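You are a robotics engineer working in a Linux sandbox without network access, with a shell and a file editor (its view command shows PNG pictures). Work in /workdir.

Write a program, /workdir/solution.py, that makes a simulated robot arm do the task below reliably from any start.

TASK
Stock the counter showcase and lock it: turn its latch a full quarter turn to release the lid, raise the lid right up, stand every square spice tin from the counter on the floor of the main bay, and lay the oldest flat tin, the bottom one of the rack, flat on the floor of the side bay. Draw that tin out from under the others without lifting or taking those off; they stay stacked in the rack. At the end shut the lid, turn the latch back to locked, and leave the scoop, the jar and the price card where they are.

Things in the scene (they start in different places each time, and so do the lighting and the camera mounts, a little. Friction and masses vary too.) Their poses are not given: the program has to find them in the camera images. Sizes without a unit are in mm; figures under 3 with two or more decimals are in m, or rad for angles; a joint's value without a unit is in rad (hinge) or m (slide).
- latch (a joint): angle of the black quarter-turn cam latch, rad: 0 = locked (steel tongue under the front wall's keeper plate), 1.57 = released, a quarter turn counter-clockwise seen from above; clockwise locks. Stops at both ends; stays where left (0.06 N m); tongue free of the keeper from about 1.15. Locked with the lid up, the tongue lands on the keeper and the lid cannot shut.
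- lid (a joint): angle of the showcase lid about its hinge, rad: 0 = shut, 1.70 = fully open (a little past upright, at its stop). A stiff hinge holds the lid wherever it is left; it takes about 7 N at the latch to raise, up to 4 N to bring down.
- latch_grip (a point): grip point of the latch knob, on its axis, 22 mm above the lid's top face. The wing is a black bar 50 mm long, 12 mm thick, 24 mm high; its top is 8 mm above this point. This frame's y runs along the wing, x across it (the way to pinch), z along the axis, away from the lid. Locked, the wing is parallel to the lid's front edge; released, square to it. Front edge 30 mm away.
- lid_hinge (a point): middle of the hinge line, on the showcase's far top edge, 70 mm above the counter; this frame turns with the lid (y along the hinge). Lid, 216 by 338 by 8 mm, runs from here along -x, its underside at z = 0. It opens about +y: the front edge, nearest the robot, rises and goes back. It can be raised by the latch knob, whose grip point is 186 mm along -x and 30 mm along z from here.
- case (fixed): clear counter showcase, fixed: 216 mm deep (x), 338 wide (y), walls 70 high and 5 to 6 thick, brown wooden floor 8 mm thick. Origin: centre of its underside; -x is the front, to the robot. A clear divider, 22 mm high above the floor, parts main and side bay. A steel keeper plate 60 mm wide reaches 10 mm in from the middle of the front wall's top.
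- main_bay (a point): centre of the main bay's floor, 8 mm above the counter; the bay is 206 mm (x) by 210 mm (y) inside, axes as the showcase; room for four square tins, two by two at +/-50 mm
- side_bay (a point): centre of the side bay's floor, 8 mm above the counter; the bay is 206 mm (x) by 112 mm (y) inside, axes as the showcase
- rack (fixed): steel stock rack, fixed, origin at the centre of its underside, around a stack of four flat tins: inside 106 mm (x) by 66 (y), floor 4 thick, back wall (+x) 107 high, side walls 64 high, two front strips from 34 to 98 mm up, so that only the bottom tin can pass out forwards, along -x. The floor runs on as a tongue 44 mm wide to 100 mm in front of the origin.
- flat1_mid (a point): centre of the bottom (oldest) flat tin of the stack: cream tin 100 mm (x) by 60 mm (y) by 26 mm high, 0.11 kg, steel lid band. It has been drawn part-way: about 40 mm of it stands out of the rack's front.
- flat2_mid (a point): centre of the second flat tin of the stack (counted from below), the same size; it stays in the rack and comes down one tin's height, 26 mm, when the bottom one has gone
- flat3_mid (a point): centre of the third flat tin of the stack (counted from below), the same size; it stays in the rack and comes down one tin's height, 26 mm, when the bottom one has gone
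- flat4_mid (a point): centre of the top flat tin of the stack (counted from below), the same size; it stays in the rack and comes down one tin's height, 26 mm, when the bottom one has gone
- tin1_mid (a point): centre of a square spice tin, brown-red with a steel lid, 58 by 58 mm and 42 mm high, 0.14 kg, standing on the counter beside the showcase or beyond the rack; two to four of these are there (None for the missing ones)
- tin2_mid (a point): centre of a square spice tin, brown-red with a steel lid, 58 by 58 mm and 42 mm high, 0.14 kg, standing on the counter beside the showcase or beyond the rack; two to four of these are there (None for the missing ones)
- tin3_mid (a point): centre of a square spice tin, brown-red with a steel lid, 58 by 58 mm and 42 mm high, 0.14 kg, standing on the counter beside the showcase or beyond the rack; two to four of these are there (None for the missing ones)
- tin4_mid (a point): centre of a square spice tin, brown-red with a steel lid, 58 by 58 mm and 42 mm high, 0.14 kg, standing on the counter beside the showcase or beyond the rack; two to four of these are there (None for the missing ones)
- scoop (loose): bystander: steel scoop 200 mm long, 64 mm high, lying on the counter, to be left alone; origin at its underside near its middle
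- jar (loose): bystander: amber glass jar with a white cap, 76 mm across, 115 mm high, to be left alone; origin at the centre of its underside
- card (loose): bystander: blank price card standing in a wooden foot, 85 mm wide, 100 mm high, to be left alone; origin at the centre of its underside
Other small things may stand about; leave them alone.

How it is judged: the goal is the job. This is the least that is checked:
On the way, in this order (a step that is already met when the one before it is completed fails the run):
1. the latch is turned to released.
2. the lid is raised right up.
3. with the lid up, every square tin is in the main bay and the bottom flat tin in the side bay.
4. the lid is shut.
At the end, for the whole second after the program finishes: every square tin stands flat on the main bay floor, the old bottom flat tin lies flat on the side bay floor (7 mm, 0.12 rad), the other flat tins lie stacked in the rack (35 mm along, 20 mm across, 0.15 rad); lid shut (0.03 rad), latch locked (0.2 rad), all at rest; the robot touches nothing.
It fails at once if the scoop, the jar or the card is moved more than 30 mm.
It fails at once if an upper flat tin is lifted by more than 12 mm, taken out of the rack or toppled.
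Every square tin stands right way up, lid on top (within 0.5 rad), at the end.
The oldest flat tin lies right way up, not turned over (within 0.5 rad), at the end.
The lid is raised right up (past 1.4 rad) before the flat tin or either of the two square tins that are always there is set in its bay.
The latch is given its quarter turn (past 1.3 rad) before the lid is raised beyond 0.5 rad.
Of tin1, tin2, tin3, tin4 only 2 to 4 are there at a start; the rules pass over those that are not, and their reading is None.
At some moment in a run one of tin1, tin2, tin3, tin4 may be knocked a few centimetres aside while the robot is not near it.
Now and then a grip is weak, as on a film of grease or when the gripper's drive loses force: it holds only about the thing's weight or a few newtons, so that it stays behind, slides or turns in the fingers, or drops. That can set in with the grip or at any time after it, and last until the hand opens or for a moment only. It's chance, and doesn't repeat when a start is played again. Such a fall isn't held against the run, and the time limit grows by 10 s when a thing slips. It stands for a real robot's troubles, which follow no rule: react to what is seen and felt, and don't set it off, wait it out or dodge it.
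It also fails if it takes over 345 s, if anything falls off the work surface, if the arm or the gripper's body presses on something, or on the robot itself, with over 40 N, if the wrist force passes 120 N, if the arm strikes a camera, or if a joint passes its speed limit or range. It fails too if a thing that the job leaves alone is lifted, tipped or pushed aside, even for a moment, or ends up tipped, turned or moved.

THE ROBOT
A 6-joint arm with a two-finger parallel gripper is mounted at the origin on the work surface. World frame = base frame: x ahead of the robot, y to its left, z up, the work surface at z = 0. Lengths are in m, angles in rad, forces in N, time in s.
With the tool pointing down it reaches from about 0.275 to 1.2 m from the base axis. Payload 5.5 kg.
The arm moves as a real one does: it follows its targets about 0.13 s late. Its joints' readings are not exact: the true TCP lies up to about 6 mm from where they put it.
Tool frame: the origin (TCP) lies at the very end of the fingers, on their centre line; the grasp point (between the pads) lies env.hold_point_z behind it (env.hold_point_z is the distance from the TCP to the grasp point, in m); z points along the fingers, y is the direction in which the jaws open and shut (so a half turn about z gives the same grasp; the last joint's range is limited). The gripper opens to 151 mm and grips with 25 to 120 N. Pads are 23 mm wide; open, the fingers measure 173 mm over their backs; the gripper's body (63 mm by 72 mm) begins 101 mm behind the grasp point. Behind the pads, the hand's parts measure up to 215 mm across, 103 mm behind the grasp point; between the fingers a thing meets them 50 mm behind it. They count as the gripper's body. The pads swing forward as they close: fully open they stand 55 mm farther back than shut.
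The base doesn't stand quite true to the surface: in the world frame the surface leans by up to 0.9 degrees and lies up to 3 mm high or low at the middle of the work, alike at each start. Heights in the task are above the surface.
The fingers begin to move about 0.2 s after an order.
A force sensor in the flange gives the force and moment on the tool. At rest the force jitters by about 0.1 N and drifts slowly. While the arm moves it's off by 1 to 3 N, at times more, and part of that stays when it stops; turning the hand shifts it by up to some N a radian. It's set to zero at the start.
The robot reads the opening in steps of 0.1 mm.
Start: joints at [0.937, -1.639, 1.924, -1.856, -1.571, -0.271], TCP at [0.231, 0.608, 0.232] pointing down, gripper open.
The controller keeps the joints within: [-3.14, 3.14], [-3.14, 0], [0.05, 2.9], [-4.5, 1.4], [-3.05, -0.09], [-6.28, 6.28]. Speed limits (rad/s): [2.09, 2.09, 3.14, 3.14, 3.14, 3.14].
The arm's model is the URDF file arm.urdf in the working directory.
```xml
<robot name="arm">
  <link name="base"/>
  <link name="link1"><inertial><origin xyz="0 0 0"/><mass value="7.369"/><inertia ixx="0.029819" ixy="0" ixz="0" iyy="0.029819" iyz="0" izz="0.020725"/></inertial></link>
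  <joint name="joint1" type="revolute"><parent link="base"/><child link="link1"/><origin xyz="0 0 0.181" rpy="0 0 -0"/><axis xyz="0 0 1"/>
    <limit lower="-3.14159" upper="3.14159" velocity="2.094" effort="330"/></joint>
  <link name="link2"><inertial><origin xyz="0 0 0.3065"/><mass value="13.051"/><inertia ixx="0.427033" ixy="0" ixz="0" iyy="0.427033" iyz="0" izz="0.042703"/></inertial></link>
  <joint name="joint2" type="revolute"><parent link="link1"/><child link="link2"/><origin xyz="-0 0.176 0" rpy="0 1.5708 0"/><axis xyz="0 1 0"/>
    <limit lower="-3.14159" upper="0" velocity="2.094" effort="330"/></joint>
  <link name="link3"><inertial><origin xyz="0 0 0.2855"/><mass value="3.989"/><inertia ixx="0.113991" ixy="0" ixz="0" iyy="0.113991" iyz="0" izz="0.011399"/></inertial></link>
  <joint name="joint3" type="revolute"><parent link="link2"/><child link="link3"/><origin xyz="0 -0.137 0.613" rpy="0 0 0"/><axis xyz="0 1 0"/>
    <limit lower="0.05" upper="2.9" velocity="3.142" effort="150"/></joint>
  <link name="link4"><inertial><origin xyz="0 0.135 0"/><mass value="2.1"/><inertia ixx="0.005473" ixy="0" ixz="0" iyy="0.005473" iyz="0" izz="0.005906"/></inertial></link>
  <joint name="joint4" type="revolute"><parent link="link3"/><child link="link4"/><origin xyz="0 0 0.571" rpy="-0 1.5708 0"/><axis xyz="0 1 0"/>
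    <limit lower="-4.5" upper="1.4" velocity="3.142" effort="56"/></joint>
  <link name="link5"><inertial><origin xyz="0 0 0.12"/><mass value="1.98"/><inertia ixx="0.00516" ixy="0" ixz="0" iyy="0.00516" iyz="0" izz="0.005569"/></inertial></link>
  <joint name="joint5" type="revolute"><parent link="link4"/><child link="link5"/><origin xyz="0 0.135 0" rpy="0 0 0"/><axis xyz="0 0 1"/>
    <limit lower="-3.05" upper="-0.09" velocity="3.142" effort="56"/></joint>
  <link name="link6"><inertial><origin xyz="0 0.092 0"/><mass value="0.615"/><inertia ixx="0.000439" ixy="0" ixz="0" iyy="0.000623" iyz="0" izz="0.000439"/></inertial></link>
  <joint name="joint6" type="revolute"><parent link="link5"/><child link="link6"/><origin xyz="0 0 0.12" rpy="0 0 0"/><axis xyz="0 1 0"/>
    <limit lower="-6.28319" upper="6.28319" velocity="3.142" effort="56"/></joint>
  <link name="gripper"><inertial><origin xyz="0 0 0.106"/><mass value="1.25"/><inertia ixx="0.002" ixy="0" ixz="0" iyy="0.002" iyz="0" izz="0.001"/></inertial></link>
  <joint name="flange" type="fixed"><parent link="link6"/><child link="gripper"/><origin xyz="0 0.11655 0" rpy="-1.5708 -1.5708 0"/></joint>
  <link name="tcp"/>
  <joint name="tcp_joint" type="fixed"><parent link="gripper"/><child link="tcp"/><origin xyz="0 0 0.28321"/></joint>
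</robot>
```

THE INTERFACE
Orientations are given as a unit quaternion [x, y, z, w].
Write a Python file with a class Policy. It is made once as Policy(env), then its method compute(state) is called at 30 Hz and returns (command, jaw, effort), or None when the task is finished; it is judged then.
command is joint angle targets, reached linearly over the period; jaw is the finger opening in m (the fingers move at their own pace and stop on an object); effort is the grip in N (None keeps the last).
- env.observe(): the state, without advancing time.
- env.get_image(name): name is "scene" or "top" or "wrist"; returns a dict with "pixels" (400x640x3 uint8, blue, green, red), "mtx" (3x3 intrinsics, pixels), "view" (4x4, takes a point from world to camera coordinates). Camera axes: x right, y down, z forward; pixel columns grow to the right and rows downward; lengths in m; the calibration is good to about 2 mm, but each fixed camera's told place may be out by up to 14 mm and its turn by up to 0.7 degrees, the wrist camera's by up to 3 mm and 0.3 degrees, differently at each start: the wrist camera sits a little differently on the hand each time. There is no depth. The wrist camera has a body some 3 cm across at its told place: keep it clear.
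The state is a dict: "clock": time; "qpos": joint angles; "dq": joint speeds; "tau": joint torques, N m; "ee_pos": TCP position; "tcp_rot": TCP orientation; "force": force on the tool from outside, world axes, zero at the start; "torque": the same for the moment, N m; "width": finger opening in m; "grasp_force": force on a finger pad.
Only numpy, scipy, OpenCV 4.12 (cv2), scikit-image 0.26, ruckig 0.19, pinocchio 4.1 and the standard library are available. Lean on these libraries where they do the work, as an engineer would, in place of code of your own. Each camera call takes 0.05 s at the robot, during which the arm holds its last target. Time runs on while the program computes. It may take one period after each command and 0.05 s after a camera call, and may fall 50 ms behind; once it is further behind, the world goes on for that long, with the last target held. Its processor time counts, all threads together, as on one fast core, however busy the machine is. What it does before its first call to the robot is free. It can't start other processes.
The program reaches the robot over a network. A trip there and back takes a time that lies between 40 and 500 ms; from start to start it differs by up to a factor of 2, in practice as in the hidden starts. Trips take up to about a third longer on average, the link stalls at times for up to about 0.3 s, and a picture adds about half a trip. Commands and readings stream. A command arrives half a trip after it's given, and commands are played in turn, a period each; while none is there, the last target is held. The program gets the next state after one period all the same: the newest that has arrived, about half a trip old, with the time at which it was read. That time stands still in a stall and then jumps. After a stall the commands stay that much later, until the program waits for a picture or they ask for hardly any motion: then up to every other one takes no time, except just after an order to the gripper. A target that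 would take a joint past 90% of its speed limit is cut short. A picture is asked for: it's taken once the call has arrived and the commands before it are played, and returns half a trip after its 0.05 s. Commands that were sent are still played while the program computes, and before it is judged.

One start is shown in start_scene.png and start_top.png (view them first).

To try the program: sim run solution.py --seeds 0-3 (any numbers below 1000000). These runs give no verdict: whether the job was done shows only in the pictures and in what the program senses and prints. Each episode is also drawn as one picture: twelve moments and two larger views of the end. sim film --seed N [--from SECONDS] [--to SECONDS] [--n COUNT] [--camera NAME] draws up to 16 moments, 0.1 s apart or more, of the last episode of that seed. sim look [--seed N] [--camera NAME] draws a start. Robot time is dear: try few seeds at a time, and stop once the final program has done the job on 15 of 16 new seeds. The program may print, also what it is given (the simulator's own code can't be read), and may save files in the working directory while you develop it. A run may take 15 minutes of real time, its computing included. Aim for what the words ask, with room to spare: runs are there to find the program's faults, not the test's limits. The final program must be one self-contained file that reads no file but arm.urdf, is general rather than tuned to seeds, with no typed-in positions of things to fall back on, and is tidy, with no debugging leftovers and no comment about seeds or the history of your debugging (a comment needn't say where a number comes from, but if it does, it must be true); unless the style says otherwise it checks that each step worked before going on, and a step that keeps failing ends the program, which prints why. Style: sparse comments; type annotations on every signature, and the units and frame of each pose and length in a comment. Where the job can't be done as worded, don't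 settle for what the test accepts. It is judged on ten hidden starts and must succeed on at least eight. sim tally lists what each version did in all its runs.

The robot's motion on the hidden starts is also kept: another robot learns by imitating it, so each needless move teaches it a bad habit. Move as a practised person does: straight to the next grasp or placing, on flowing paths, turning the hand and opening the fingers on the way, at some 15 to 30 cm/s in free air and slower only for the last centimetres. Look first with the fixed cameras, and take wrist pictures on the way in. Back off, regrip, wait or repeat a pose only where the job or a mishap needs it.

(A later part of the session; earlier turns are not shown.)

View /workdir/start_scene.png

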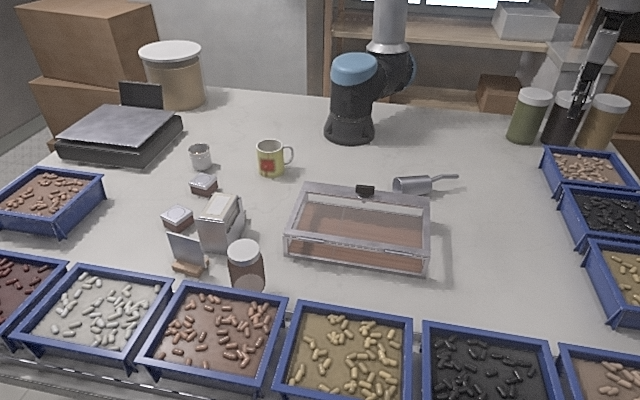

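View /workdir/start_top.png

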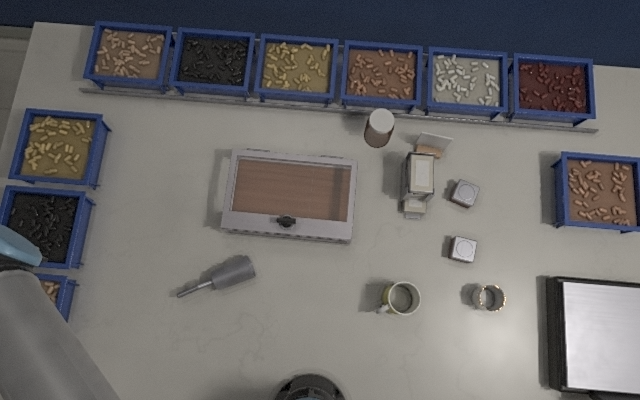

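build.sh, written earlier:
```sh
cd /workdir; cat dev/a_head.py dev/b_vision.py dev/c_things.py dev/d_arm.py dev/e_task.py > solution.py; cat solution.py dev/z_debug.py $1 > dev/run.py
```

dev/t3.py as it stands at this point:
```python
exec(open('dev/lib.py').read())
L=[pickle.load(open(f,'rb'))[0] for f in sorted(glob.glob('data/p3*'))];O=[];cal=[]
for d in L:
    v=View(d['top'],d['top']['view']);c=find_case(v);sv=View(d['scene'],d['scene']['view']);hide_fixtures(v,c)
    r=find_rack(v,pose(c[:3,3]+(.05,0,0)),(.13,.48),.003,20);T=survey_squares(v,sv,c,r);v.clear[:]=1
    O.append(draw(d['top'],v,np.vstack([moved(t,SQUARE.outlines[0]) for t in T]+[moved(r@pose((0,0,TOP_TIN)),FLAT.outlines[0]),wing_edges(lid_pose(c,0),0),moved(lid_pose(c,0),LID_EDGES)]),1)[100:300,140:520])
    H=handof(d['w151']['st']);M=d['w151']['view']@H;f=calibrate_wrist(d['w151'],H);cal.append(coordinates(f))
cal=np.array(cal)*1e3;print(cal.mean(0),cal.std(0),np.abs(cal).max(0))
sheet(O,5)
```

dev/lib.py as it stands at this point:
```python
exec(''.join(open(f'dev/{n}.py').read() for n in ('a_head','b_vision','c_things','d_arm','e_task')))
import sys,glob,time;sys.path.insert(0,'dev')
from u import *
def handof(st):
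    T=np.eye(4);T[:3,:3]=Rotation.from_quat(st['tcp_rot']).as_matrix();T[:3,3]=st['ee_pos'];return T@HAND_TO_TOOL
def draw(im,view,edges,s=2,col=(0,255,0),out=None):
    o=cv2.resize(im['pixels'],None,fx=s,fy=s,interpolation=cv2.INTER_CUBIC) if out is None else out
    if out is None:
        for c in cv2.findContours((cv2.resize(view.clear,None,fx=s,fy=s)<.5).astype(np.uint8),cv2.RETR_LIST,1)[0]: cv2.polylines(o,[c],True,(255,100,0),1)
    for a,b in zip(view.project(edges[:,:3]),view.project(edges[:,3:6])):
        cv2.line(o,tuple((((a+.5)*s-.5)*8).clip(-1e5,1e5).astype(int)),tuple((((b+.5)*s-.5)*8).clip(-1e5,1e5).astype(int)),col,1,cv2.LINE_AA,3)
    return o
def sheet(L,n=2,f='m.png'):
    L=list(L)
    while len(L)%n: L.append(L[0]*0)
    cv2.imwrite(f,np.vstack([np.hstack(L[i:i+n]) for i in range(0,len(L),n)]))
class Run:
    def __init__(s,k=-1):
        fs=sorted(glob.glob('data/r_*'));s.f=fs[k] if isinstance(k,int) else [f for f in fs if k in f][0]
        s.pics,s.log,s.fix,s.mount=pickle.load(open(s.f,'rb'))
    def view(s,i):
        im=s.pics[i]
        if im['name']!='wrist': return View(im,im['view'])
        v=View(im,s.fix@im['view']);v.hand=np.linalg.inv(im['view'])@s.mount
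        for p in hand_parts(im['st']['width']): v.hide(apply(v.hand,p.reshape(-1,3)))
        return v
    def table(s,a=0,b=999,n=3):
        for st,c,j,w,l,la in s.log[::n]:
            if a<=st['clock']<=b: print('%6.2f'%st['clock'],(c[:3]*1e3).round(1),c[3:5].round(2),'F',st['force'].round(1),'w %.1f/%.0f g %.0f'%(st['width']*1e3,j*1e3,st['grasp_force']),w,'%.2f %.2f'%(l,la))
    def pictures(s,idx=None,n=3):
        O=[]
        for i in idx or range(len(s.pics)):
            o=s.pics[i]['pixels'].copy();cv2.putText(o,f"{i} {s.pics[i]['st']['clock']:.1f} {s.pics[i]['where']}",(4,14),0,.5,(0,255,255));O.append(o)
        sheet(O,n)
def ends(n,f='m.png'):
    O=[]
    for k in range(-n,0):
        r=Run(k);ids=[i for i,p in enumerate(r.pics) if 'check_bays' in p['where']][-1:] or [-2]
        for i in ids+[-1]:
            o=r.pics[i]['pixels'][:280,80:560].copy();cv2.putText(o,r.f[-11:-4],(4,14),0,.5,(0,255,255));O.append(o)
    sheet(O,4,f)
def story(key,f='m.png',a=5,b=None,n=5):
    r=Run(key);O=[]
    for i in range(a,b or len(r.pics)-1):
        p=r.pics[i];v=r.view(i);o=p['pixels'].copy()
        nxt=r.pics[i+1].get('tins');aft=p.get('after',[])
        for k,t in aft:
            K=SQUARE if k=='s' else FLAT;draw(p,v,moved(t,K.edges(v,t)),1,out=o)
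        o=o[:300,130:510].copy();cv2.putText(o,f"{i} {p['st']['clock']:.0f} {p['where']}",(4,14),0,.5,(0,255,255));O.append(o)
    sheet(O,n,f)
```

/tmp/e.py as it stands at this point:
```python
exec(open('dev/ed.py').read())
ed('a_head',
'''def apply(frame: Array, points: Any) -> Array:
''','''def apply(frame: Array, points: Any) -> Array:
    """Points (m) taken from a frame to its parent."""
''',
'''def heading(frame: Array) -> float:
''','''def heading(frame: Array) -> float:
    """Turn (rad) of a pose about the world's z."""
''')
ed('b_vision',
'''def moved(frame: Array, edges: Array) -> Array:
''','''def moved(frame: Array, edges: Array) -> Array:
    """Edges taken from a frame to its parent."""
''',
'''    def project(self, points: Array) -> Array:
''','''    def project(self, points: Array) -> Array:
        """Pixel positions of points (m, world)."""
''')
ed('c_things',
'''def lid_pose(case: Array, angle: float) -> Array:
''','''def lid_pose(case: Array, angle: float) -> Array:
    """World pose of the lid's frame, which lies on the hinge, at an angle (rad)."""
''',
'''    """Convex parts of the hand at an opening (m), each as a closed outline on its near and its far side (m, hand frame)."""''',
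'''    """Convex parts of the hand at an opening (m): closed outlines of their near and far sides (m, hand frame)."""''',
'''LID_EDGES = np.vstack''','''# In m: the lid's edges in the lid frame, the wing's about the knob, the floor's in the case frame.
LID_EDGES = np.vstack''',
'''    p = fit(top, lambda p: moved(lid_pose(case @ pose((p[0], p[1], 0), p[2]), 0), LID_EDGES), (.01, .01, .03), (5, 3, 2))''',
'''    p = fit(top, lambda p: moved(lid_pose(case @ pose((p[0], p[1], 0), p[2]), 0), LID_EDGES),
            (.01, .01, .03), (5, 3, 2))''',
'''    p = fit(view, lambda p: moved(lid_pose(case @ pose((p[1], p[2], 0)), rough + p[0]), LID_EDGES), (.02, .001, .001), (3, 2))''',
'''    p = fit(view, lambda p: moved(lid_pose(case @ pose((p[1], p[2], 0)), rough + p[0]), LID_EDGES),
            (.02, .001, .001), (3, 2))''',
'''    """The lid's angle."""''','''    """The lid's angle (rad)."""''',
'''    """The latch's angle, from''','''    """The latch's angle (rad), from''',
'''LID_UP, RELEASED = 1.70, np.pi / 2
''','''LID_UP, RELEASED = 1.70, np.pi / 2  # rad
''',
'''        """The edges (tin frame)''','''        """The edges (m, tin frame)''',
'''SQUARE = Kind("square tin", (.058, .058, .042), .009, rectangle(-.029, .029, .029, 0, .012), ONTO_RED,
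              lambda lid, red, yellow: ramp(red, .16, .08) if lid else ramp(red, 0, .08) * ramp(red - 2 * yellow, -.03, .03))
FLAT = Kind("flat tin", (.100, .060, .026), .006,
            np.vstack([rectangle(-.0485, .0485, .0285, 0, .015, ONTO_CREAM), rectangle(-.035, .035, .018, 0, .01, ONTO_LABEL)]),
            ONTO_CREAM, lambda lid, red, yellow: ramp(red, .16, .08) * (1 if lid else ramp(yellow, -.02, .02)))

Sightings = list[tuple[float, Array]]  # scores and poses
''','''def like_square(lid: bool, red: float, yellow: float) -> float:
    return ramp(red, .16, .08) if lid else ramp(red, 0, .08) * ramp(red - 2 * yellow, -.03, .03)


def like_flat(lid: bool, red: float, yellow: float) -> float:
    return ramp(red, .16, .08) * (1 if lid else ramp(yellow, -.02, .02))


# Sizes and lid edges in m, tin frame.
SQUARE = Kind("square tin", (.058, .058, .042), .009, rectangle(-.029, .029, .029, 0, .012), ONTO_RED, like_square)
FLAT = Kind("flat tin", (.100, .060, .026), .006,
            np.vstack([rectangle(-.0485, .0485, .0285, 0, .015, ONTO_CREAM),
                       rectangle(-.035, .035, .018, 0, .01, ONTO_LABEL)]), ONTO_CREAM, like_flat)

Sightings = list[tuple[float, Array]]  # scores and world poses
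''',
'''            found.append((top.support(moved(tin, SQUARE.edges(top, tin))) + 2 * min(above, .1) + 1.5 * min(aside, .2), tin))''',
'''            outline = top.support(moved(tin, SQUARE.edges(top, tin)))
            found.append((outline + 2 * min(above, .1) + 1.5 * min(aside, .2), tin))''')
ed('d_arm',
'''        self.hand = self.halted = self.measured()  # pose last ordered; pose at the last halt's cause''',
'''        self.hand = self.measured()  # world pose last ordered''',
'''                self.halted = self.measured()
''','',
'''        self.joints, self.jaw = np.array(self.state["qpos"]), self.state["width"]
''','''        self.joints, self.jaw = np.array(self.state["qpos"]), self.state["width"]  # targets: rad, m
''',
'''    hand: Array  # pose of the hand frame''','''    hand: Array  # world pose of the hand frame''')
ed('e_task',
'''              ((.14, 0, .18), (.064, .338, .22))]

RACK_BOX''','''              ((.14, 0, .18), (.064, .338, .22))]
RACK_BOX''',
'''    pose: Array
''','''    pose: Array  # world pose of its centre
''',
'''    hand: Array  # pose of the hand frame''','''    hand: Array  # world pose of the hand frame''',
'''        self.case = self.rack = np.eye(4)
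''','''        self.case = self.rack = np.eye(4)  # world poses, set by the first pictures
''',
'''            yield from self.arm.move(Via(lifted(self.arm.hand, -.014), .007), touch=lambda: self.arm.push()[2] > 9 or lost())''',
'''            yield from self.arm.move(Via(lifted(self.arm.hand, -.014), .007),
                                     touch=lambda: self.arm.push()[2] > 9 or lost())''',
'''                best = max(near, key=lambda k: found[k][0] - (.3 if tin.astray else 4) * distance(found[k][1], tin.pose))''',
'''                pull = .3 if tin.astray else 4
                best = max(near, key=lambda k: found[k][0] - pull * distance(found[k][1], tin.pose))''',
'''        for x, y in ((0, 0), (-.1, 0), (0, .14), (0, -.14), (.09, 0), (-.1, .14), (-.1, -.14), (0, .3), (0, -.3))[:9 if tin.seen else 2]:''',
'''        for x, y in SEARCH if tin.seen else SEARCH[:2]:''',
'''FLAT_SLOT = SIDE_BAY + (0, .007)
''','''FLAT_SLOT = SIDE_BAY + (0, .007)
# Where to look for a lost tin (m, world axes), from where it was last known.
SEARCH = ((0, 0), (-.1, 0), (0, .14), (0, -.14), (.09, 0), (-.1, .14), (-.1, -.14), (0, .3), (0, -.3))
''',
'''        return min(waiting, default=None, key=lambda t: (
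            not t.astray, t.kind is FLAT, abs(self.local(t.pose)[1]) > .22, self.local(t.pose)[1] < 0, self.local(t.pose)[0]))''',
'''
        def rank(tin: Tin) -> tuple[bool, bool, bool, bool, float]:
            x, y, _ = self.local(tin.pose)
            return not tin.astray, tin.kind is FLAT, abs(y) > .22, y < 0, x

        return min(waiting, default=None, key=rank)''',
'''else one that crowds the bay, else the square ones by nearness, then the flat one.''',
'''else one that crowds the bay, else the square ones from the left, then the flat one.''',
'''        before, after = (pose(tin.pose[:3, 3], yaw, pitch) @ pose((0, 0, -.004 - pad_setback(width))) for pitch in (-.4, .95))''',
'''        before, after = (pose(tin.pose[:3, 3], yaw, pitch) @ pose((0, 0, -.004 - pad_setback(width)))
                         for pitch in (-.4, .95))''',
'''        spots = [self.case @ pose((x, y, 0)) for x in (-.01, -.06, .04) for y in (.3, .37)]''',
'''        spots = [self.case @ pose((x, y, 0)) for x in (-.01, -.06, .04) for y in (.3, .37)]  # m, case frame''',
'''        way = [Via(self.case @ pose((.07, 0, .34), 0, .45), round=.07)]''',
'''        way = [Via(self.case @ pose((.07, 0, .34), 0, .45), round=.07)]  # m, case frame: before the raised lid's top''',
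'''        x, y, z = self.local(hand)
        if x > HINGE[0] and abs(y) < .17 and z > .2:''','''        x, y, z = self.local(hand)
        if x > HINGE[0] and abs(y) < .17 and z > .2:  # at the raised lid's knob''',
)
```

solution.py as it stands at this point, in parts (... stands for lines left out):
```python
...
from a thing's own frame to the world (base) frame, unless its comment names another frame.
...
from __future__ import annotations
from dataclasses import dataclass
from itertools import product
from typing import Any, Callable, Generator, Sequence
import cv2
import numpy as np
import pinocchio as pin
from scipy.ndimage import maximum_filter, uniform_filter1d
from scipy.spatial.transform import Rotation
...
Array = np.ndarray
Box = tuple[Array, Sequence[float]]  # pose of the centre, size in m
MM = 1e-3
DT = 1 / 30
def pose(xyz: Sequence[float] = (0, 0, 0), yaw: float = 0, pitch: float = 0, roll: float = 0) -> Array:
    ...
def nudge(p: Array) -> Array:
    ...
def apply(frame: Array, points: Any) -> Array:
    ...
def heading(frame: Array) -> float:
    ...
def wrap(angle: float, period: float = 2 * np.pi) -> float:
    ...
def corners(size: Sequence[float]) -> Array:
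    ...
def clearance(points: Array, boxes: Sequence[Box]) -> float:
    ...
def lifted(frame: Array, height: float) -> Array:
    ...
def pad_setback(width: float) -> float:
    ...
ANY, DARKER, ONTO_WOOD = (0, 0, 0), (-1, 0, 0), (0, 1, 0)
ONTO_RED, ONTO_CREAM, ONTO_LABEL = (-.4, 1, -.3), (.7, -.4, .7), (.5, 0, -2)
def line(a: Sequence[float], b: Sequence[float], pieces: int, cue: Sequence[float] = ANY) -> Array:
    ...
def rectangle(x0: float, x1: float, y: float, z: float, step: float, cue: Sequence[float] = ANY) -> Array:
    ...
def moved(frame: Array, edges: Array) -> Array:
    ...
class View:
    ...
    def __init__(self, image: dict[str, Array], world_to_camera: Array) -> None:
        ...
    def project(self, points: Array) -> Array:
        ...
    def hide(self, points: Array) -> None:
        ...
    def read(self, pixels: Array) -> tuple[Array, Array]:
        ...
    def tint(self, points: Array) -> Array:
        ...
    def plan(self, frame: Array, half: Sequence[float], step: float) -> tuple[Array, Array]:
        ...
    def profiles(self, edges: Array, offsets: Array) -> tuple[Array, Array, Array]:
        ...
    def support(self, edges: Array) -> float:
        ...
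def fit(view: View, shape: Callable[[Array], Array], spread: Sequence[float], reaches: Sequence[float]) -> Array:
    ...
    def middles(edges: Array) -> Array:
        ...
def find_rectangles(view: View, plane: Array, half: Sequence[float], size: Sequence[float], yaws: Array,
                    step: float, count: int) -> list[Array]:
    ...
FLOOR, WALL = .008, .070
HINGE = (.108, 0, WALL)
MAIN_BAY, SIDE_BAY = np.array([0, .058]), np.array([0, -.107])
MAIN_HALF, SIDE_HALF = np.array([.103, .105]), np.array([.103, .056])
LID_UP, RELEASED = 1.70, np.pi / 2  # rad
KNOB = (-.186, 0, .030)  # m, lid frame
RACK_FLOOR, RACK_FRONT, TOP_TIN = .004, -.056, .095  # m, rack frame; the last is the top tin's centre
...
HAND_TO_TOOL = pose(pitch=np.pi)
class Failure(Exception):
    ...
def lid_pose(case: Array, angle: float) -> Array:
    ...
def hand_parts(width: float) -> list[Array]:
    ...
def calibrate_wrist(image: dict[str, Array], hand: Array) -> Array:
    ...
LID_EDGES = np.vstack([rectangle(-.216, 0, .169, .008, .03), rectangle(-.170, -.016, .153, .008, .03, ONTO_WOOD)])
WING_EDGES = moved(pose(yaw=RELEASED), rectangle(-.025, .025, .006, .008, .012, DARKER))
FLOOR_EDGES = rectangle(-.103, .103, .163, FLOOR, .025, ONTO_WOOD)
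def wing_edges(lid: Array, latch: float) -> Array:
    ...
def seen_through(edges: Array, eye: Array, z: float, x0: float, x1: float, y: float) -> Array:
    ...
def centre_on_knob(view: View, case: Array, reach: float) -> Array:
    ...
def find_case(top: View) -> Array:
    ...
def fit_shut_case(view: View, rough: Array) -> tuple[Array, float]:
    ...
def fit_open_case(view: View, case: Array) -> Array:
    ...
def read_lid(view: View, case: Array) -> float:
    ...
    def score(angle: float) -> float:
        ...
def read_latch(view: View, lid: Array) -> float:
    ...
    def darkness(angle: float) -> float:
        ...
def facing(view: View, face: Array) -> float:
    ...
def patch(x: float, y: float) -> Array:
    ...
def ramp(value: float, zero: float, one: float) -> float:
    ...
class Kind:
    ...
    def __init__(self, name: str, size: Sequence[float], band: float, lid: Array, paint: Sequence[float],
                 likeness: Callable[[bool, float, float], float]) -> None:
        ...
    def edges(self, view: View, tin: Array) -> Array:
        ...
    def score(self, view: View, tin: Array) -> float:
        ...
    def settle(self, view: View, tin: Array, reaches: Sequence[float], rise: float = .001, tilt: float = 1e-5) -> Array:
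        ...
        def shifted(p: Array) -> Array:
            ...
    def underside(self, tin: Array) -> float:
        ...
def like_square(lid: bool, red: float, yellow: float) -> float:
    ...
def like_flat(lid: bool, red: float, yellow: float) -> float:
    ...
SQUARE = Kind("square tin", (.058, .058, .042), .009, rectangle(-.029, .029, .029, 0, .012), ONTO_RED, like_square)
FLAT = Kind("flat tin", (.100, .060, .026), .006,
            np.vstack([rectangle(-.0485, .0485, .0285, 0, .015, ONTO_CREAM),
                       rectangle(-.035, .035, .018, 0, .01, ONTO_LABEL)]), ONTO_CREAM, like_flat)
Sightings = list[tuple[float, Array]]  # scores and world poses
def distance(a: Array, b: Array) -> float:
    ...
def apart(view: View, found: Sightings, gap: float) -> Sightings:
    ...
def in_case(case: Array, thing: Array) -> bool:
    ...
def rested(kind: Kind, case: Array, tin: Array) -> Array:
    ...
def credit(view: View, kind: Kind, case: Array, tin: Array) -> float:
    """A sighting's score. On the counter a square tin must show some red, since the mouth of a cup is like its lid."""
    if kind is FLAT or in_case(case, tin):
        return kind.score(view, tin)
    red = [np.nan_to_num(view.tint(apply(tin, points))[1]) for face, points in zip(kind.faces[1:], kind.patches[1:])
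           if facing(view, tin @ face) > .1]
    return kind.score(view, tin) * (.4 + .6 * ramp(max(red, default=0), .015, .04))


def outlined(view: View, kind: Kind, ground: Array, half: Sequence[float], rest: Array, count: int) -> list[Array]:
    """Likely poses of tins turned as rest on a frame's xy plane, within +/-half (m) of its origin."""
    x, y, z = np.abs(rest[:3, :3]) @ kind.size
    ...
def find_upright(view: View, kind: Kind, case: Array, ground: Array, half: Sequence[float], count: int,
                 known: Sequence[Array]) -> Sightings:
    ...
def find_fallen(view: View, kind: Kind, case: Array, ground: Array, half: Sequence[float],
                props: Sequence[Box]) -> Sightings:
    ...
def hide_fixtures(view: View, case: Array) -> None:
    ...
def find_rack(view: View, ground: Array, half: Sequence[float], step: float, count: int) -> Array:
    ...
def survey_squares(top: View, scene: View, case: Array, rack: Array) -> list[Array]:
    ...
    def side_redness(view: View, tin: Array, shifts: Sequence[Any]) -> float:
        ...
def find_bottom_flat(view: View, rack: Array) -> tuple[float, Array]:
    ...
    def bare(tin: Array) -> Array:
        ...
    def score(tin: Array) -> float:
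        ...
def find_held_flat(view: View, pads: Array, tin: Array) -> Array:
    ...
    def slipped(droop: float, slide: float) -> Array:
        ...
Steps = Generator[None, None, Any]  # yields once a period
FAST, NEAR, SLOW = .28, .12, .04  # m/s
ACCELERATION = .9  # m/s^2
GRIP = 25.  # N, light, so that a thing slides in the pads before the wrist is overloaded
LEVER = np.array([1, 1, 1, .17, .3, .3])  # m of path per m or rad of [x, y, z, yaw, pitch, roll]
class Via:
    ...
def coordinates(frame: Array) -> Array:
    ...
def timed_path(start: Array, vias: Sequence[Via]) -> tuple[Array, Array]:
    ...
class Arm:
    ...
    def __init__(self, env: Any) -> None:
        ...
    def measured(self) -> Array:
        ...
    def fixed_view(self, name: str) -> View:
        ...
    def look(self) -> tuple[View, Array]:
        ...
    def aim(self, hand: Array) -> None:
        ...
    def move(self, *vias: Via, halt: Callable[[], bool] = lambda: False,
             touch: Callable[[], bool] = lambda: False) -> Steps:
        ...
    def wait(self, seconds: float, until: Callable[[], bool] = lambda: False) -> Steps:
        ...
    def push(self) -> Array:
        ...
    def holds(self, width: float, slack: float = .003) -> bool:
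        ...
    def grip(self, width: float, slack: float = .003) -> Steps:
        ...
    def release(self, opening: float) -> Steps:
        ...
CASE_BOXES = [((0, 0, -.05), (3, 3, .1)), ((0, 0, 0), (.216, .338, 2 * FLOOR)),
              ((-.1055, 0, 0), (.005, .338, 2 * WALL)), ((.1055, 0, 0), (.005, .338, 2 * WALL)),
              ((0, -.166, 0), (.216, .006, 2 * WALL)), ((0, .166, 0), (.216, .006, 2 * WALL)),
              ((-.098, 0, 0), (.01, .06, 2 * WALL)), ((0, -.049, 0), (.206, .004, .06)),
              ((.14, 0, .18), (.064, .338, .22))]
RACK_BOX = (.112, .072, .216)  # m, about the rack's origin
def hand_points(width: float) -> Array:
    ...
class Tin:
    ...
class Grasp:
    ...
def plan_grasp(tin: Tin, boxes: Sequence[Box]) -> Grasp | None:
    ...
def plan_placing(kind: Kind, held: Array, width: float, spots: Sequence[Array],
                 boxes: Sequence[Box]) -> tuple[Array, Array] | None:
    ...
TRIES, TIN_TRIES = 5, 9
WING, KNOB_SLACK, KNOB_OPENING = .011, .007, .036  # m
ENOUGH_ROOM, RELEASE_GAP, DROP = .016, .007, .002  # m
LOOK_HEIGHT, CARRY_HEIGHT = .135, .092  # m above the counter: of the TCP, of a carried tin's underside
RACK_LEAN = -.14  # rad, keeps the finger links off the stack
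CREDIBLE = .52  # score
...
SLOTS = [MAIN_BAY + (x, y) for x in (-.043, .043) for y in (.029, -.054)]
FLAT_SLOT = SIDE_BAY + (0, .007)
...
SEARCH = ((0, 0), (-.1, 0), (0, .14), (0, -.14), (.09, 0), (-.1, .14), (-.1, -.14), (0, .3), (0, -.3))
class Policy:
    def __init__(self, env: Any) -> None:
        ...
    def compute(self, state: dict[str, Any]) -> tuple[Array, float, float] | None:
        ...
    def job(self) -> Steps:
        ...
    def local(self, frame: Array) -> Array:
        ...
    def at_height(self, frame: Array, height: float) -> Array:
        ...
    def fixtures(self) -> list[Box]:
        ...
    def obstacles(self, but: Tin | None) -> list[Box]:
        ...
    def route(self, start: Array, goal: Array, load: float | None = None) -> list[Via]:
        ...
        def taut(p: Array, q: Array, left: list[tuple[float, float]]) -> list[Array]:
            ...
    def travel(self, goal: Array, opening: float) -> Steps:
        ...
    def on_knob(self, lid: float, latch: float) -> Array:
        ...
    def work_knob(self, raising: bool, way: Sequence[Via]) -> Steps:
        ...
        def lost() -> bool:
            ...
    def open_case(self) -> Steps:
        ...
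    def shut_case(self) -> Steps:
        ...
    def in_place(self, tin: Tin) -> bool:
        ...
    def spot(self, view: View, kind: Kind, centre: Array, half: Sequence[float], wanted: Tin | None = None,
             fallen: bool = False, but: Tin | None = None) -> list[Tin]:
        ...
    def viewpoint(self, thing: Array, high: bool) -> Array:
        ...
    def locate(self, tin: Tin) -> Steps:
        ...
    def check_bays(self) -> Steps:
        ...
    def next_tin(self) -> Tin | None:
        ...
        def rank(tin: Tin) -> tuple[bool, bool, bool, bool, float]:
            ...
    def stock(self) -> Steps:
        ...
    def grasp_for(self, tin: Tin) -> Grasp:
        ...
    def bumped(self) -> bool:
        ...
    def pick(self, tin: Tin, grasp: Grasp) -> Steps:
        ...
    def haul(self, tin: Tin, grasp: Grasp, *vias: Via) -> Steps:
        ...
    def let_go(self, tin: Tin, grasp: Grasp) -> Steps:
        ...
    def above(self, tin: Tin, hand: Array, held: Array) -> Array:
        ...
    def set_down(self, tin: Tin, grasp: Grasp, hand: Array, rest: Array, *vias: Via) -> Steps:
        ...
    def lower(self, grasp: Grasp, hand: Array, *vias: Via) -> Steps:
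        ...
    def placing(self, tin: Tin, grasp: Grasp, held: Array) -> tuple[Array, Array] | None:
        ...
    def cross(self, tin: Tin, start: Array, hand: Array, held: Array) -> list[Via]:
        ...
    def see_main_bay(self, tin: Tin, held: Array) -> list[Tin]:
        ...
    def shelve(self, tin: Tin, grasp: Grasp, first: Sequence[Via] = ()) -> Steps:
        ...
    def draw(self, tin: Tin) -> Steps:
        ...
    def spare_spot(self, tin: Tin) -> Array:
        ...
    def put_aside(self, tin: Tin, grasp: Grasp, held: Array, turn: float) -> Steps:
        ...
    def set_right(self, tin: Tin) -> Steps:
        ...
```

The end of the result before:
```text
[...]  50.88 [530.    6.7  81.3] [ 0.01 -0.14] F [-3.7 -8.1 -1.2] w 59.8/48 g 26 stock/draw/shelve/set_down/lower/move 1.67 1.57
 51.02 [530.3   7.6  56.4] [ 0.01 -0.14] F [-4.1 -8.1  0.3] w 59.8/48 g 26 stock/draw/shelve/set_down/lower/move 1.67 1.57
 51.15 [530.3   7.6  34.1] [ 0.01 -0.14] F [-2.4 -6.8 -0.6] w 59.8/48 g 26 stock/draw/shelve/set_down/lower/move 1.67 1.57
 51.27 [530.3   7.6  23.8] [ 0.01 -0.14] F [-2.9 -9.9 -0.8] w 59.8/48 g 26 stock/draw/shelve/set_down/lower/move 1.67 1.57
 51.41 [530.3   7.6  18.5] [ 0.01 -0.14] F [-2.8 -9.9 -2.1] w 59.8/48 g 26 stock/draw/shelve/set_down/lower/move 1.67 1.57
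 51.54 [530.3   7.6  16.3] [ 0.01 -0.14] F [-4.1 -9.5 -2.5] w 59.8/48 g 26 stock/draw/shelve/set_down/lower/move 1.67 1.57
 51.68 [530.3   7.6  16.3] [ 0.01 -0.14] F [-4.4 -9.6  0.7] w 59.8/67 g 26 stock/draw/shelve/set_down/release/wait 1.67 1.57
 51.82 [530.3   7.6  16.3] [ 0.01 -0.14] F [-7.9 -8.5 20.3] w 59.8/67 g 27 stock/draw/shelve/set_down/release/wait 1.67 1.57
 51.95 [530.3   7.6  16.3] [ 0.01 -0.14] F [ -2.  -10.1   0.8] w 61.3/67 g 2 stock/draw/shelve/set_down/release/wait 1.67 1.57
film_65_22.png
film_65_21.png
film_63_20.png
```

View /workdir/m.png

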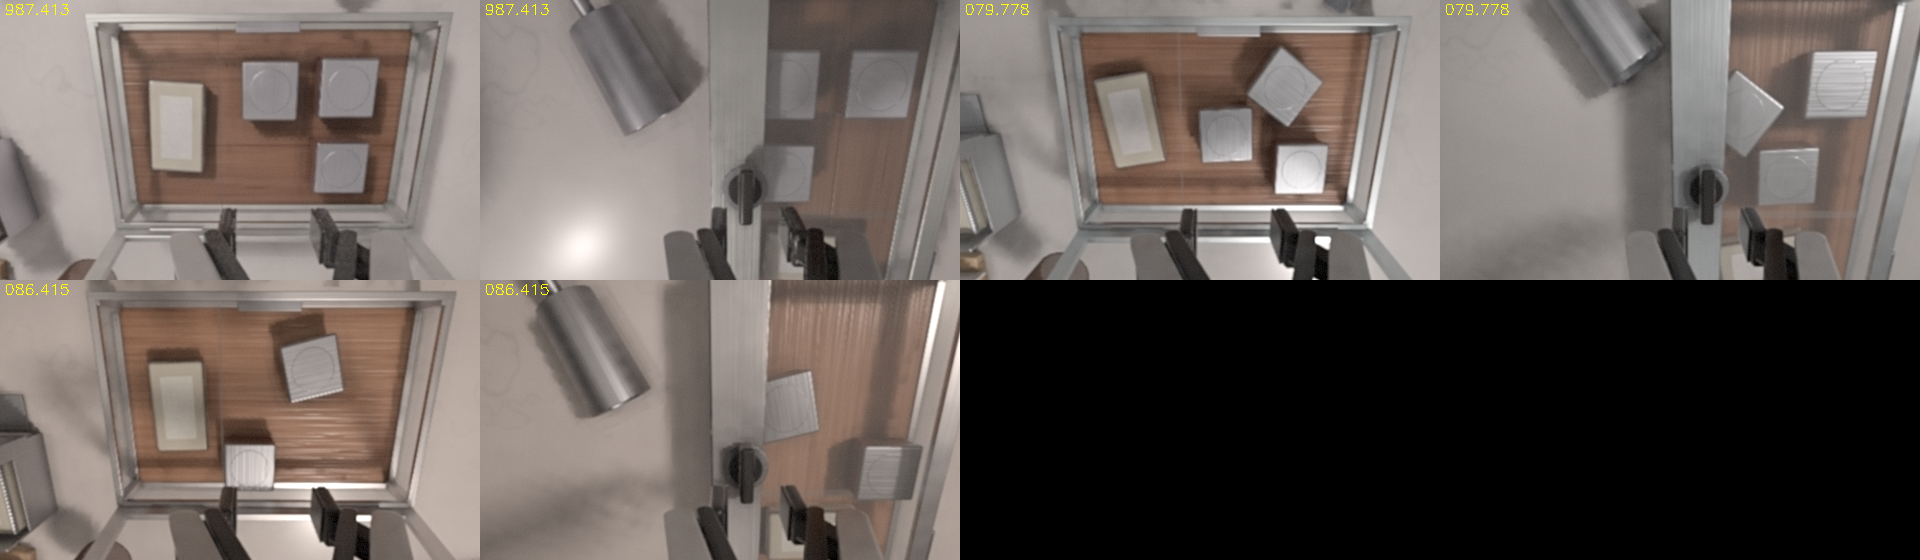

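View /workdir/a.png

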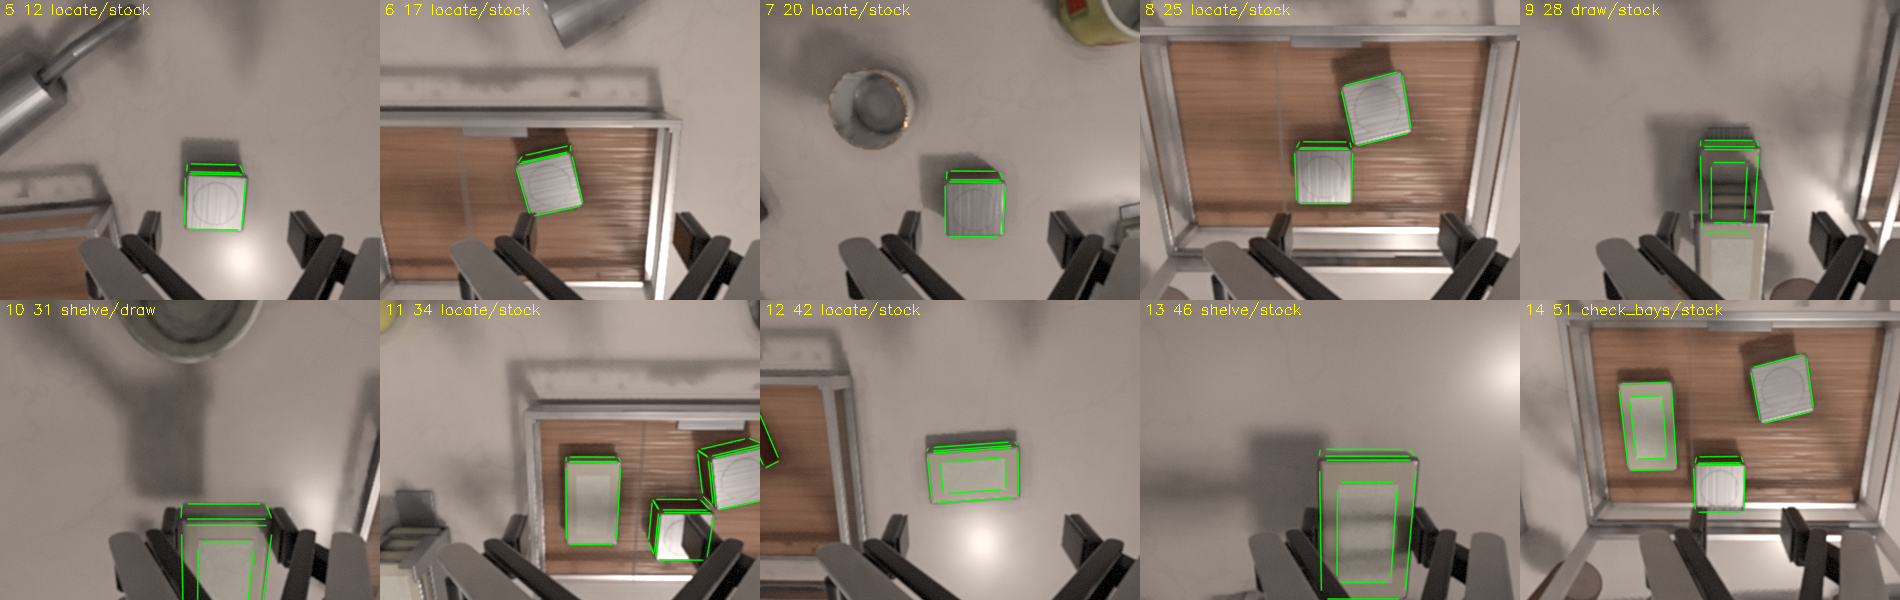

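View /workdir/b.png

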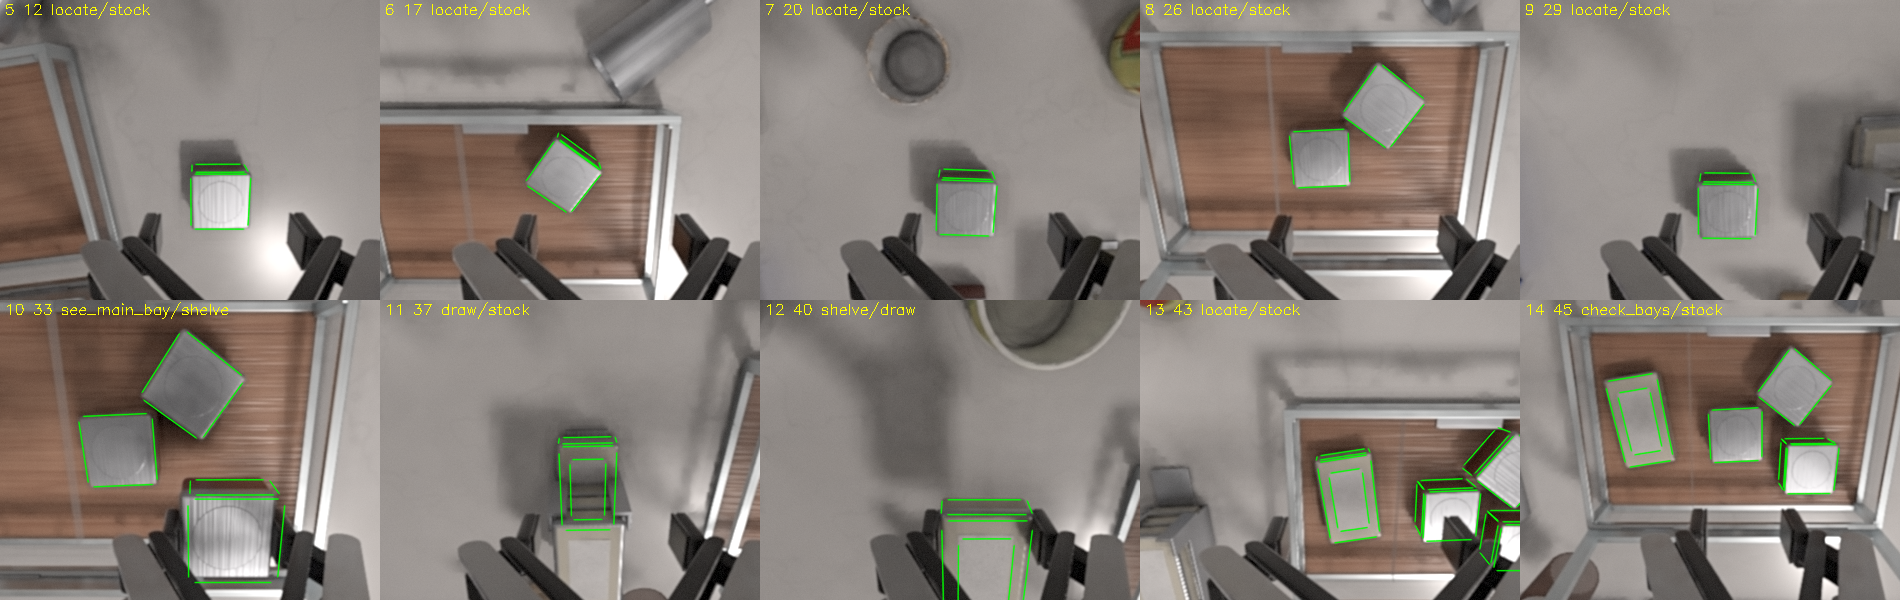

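```bash
cd /workdir; cat > dev/t9.py <<'E'
exec(open('dev/lib.py').read());np.set_printoptions(precision=3)
O=[]
for k in range(len(glob.glob('data/r_*'))):
    r=Run(k)
    for i,p in enumerate(r.pics):
        w=p['where'].split('/')[0]
        if 'after' in p and w in('check_bays','locate'):
            v=r.view(i)
            for kk,t in p['after']:
                if kk!='f' or abs(t[2,2])<.9: continue
                up=t if t[2,2]>0 else t@pose(roll=np.pi)
                c=v.project(up[:3,3])
                if not(60<c[0]<580 and 30<c[1]<300): continue
                f=up@FLAT.faces[0]
                inner=rectangle(-.031,.031,.0145,0,.008);outer=rectangle(-.040,.040,.0225,0,.008)
                a,ca=v.read(v.project(apply(f,inner[:,:3])));b,cb=v.read(v.project(apply(f,outer[:,:3])))
                d=np.median(a[ca],0)-np.median(b[cb],0)
                lab=moved(f,rectangle(-.035,.035,.018,0,.01,ONTO_LABEL))
                print(r.f[-11:-4],i,w,'UP' if t[2,2]>0 else 'DOWN',d,'label %.2f'%v.support(lab),'up %.2f down %.2f'%(FLAT.score(v,up),FLAT.score(v,up@pose(roll=np.pi))))
                o=cv2.getRectSubPix(p['pixels'],(150,150),tuple(map(float,c)));cv2.putText(o,f"{r.f[-11:-4]} {i}",(2,12),0,.4,(0,255,255));O.append(o)
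sheet(O,10)
E
python3 dev/t9.py
```

View /workdir/m.png

```text
215.509 11 check_bays UP [ 0.043 -0.013 -0.017] label 0.60 up 0.71 down 0.83
230.434 13 check_bays UP [ 0.056 -0.02  -0.058] label 0.76 up 0.80 down 0.70
269.674 16 check_bays UP [ 0.032 -0.018 -0.042] label 0.69 up 0.77 down 0.85
269.674 17 locate UP [ 0.032 -0.018 -0.044] label 0.70 up 0.59 down 0.56
269.674 18 check_bays UP [ 0.034 -0.018 -0.042] label 0.69 up 0.77 down 0.85
300.312 18 locate UP [ 0.05  -0.02  -0.054] label 0.76 up 0.76 down 0.39
300.312 20 check_bays UP [ 0.057 -0.021 -0.056] label 0.76 up 0.79 down 0.53
319.269 13 check_bays UP [ 0.035 -0.02  -0.026] label 0.64 up 0.74 down 0.85
329.428 15 check_bays UP [ 0.023 -0.003 -0.034] label 0.64 up 0.74 down 0.85
358.659 15 check_bays UP [ 0.043 -0.02  -0.038] label 0.70 up 0.76 down 0.83
394.273 15 check_bays UP [ 0.019 -0.003 -0.048] label 0.69 up 0.75 down 0.61
759.539 14 check_bays UP [ 0.022 -0.003 -0.035] label 0.64 up 0.74 down 0.85
780.370 14 check_bays UP [ 0.041 -0.022 -0.056] label 0.76 up 0.80 down 0.84
987.413 15 check_bays UP [ 0.044 -0.021 -0.056] label 0.75 up 0.80 down 0.75
079.778 13 locate UP [ 0.036 -0.019 -0.055] label 0.74 up 0.68 down 0.55
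079.778 14 check_bays UP [ 0.04  -0.02  -0.059] label 0.76 up 0.79 down 0.79
086.415 11 locate DOWN [ 0.005 -0.018 -0.028] label 0.62 up 0.61 down 0.64
086.415 12 locate UP [ 0.058 -0.018 -0.028] label 0.63 up 0.55 down 0.49
086.415 14 check_bays UP [ 0.032 -0.022 -0.035] label 0.72 up 0.77 down 0.83
```

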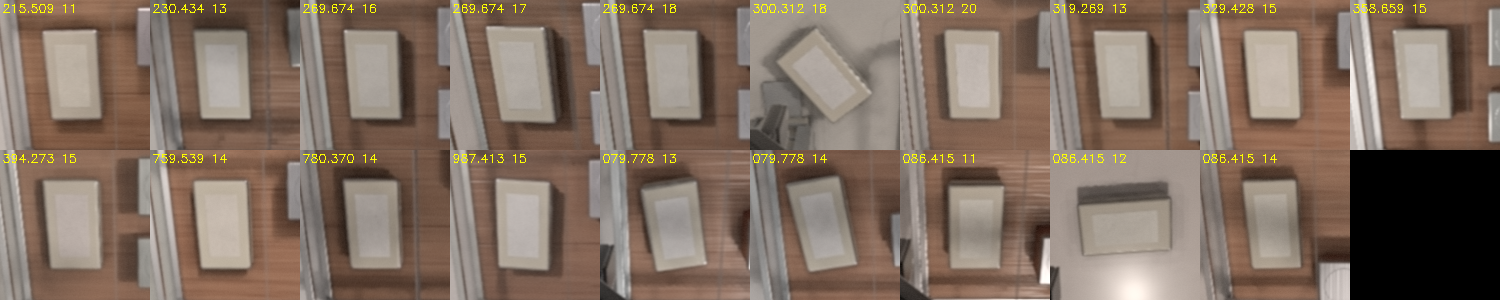

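```bash
cd /workdir; cat > /tmp/e.py <<'E'
exec(open('dev/ed.py').read())
ed('c_things',
'''FLAT = Kind("flat tin", (.100, .060, .026), .006,
            np.vstack([rectangle(-.0485, .0485, .0285, 0, .015, ONTO_CREAM),
                       rectangle(-.035, .035, .018, 0, .01, ONTO_LABEL)]), ONTO_CREAM, like_flat)
''','''LABEL_EDGES = rectangle(-.035, .035, .018, 0, .01, ONTO_LABEL)
FLAT = Kind("flat tin", (.100, .060, .026), .006,
            np.vstack([rectangle(-.0485, .0485, .0285, 0, .015, ONTO_CREAM), LABEL_EDGES]), ONTO_CREAM, like_flat)
''',
'''    """A sighting's score. On the counter a square tin must show some red, since the mouth of a cup is like its lid."""
    if kind is FLAT or in_case(case, tin):
''','''    """A sighting's score.

    A flat tin's lid is told from its underside by the label. On the counter a square tin must show some red,
    since the mouth of a cup is like its lid.
    """
    if kind is FLAT and abs(tin[2, 2]) > .7:
        lid_up = tin[2, 2] > 0
        label = view.support(moved(tin @ FLAT.faces[0 if lid_up else -1], LABEL_EDGES))
        return kind.score(view, tin) * (.5 + .5 * (ramp(label, .25, .45) if lid_up else ramp(label, .5, .3)))
    if kind is FLAT or in_case(case, tin):
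''')
E
python3 /tmp/e.py; sh dev/build.sh; cat > dev/t10.py <<'E'
exec(open('dev/lib.py').read());np.set_printoptions(precision=3)
O=[]
for key in ('936.692','001.796','086.415','079.778','300.312'):
    r=Run(key)
    for i,p in enumerate(r.pics):
        if not p['where'].startswith('locate'): continue
        v=r.view(i);c=p['case'];g=c@pose((*apply(np.linalg.inv(c),v.hand[:3,3])[:2],.004))
        F=find_fallen(v,FLAT,c,g,(.12,.19),[])
        if F and F[0][0]>.4:
            s,t=F[0];f=t@FLAT.faces[0 if t[2,2]>0 else -1]
            print(key,i,'%.2f'%s,'z %.2f'%t[2,2],'label %.2f'%v.support(moved(f,LABEL_EDGES)),'flipped %.2f'%credit(v,FLAT,c,t@pose(roll=np.pi)),[round(x[0],2) for x in F[1:3]])
            o=draw(p,v,moved(t,FLAT.edges(v,t))[::3],1,out=p['pixels'].copy());o=cv2.getRectSubPix(o,(240,240),tuple(map(float,v.project(t[:3,3]))));cv2.putText(o,f"{key} {i}",(2,12),0,.4,(0,255,255));O.append(o)
sheet(O,8)
E
python3 dev/t10.py
```

View /workdir/m.png

```text
936.692 16 0.44 z 1.00 label 0.51 flipped 0.03 [0.17, 0.13]
936.692 24 0.55 z 1.00 label 0.74 flipped 0.07 [0.12, 0.03]
001.796 17 0.47 z 1.00 label 0.49 flipped 0.24 [0.26, 0.22]
001.796 27 0.76 z -1.00 label 0.07 flipped 0.20 [0.15, 0.12]
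001.796 28 0.74 z -1.00 label 0.07 flipped 0.20 [0.1, 0.09]
001.796 30 0.78 z 1.00 label 0.75 flipped 0.37 [0.24, 0.17]
086.415 7 0.41 z -1.00 label 0.33 flipped 0.25 [0.25, 0.18]
086.415 8 0.48 z -0.01 label 0.47 flipped 0.13 [0.34, 0.24]
086.415 11 0.61 z 1.00 label 0.62 flipped 0.32 [0.21, 0.12]
086.415 12 0.55 z 1.00 label 0.63 flipped 0.24 [0.29, 0.16]
079.778 13 0.68 z 1.00 label 0.74 flipped 0.27 [0.26, 0.12]
300.312 18 0.76 z 1.00 label 0.76 flipped 0.20 [0.13, 0.12]
```

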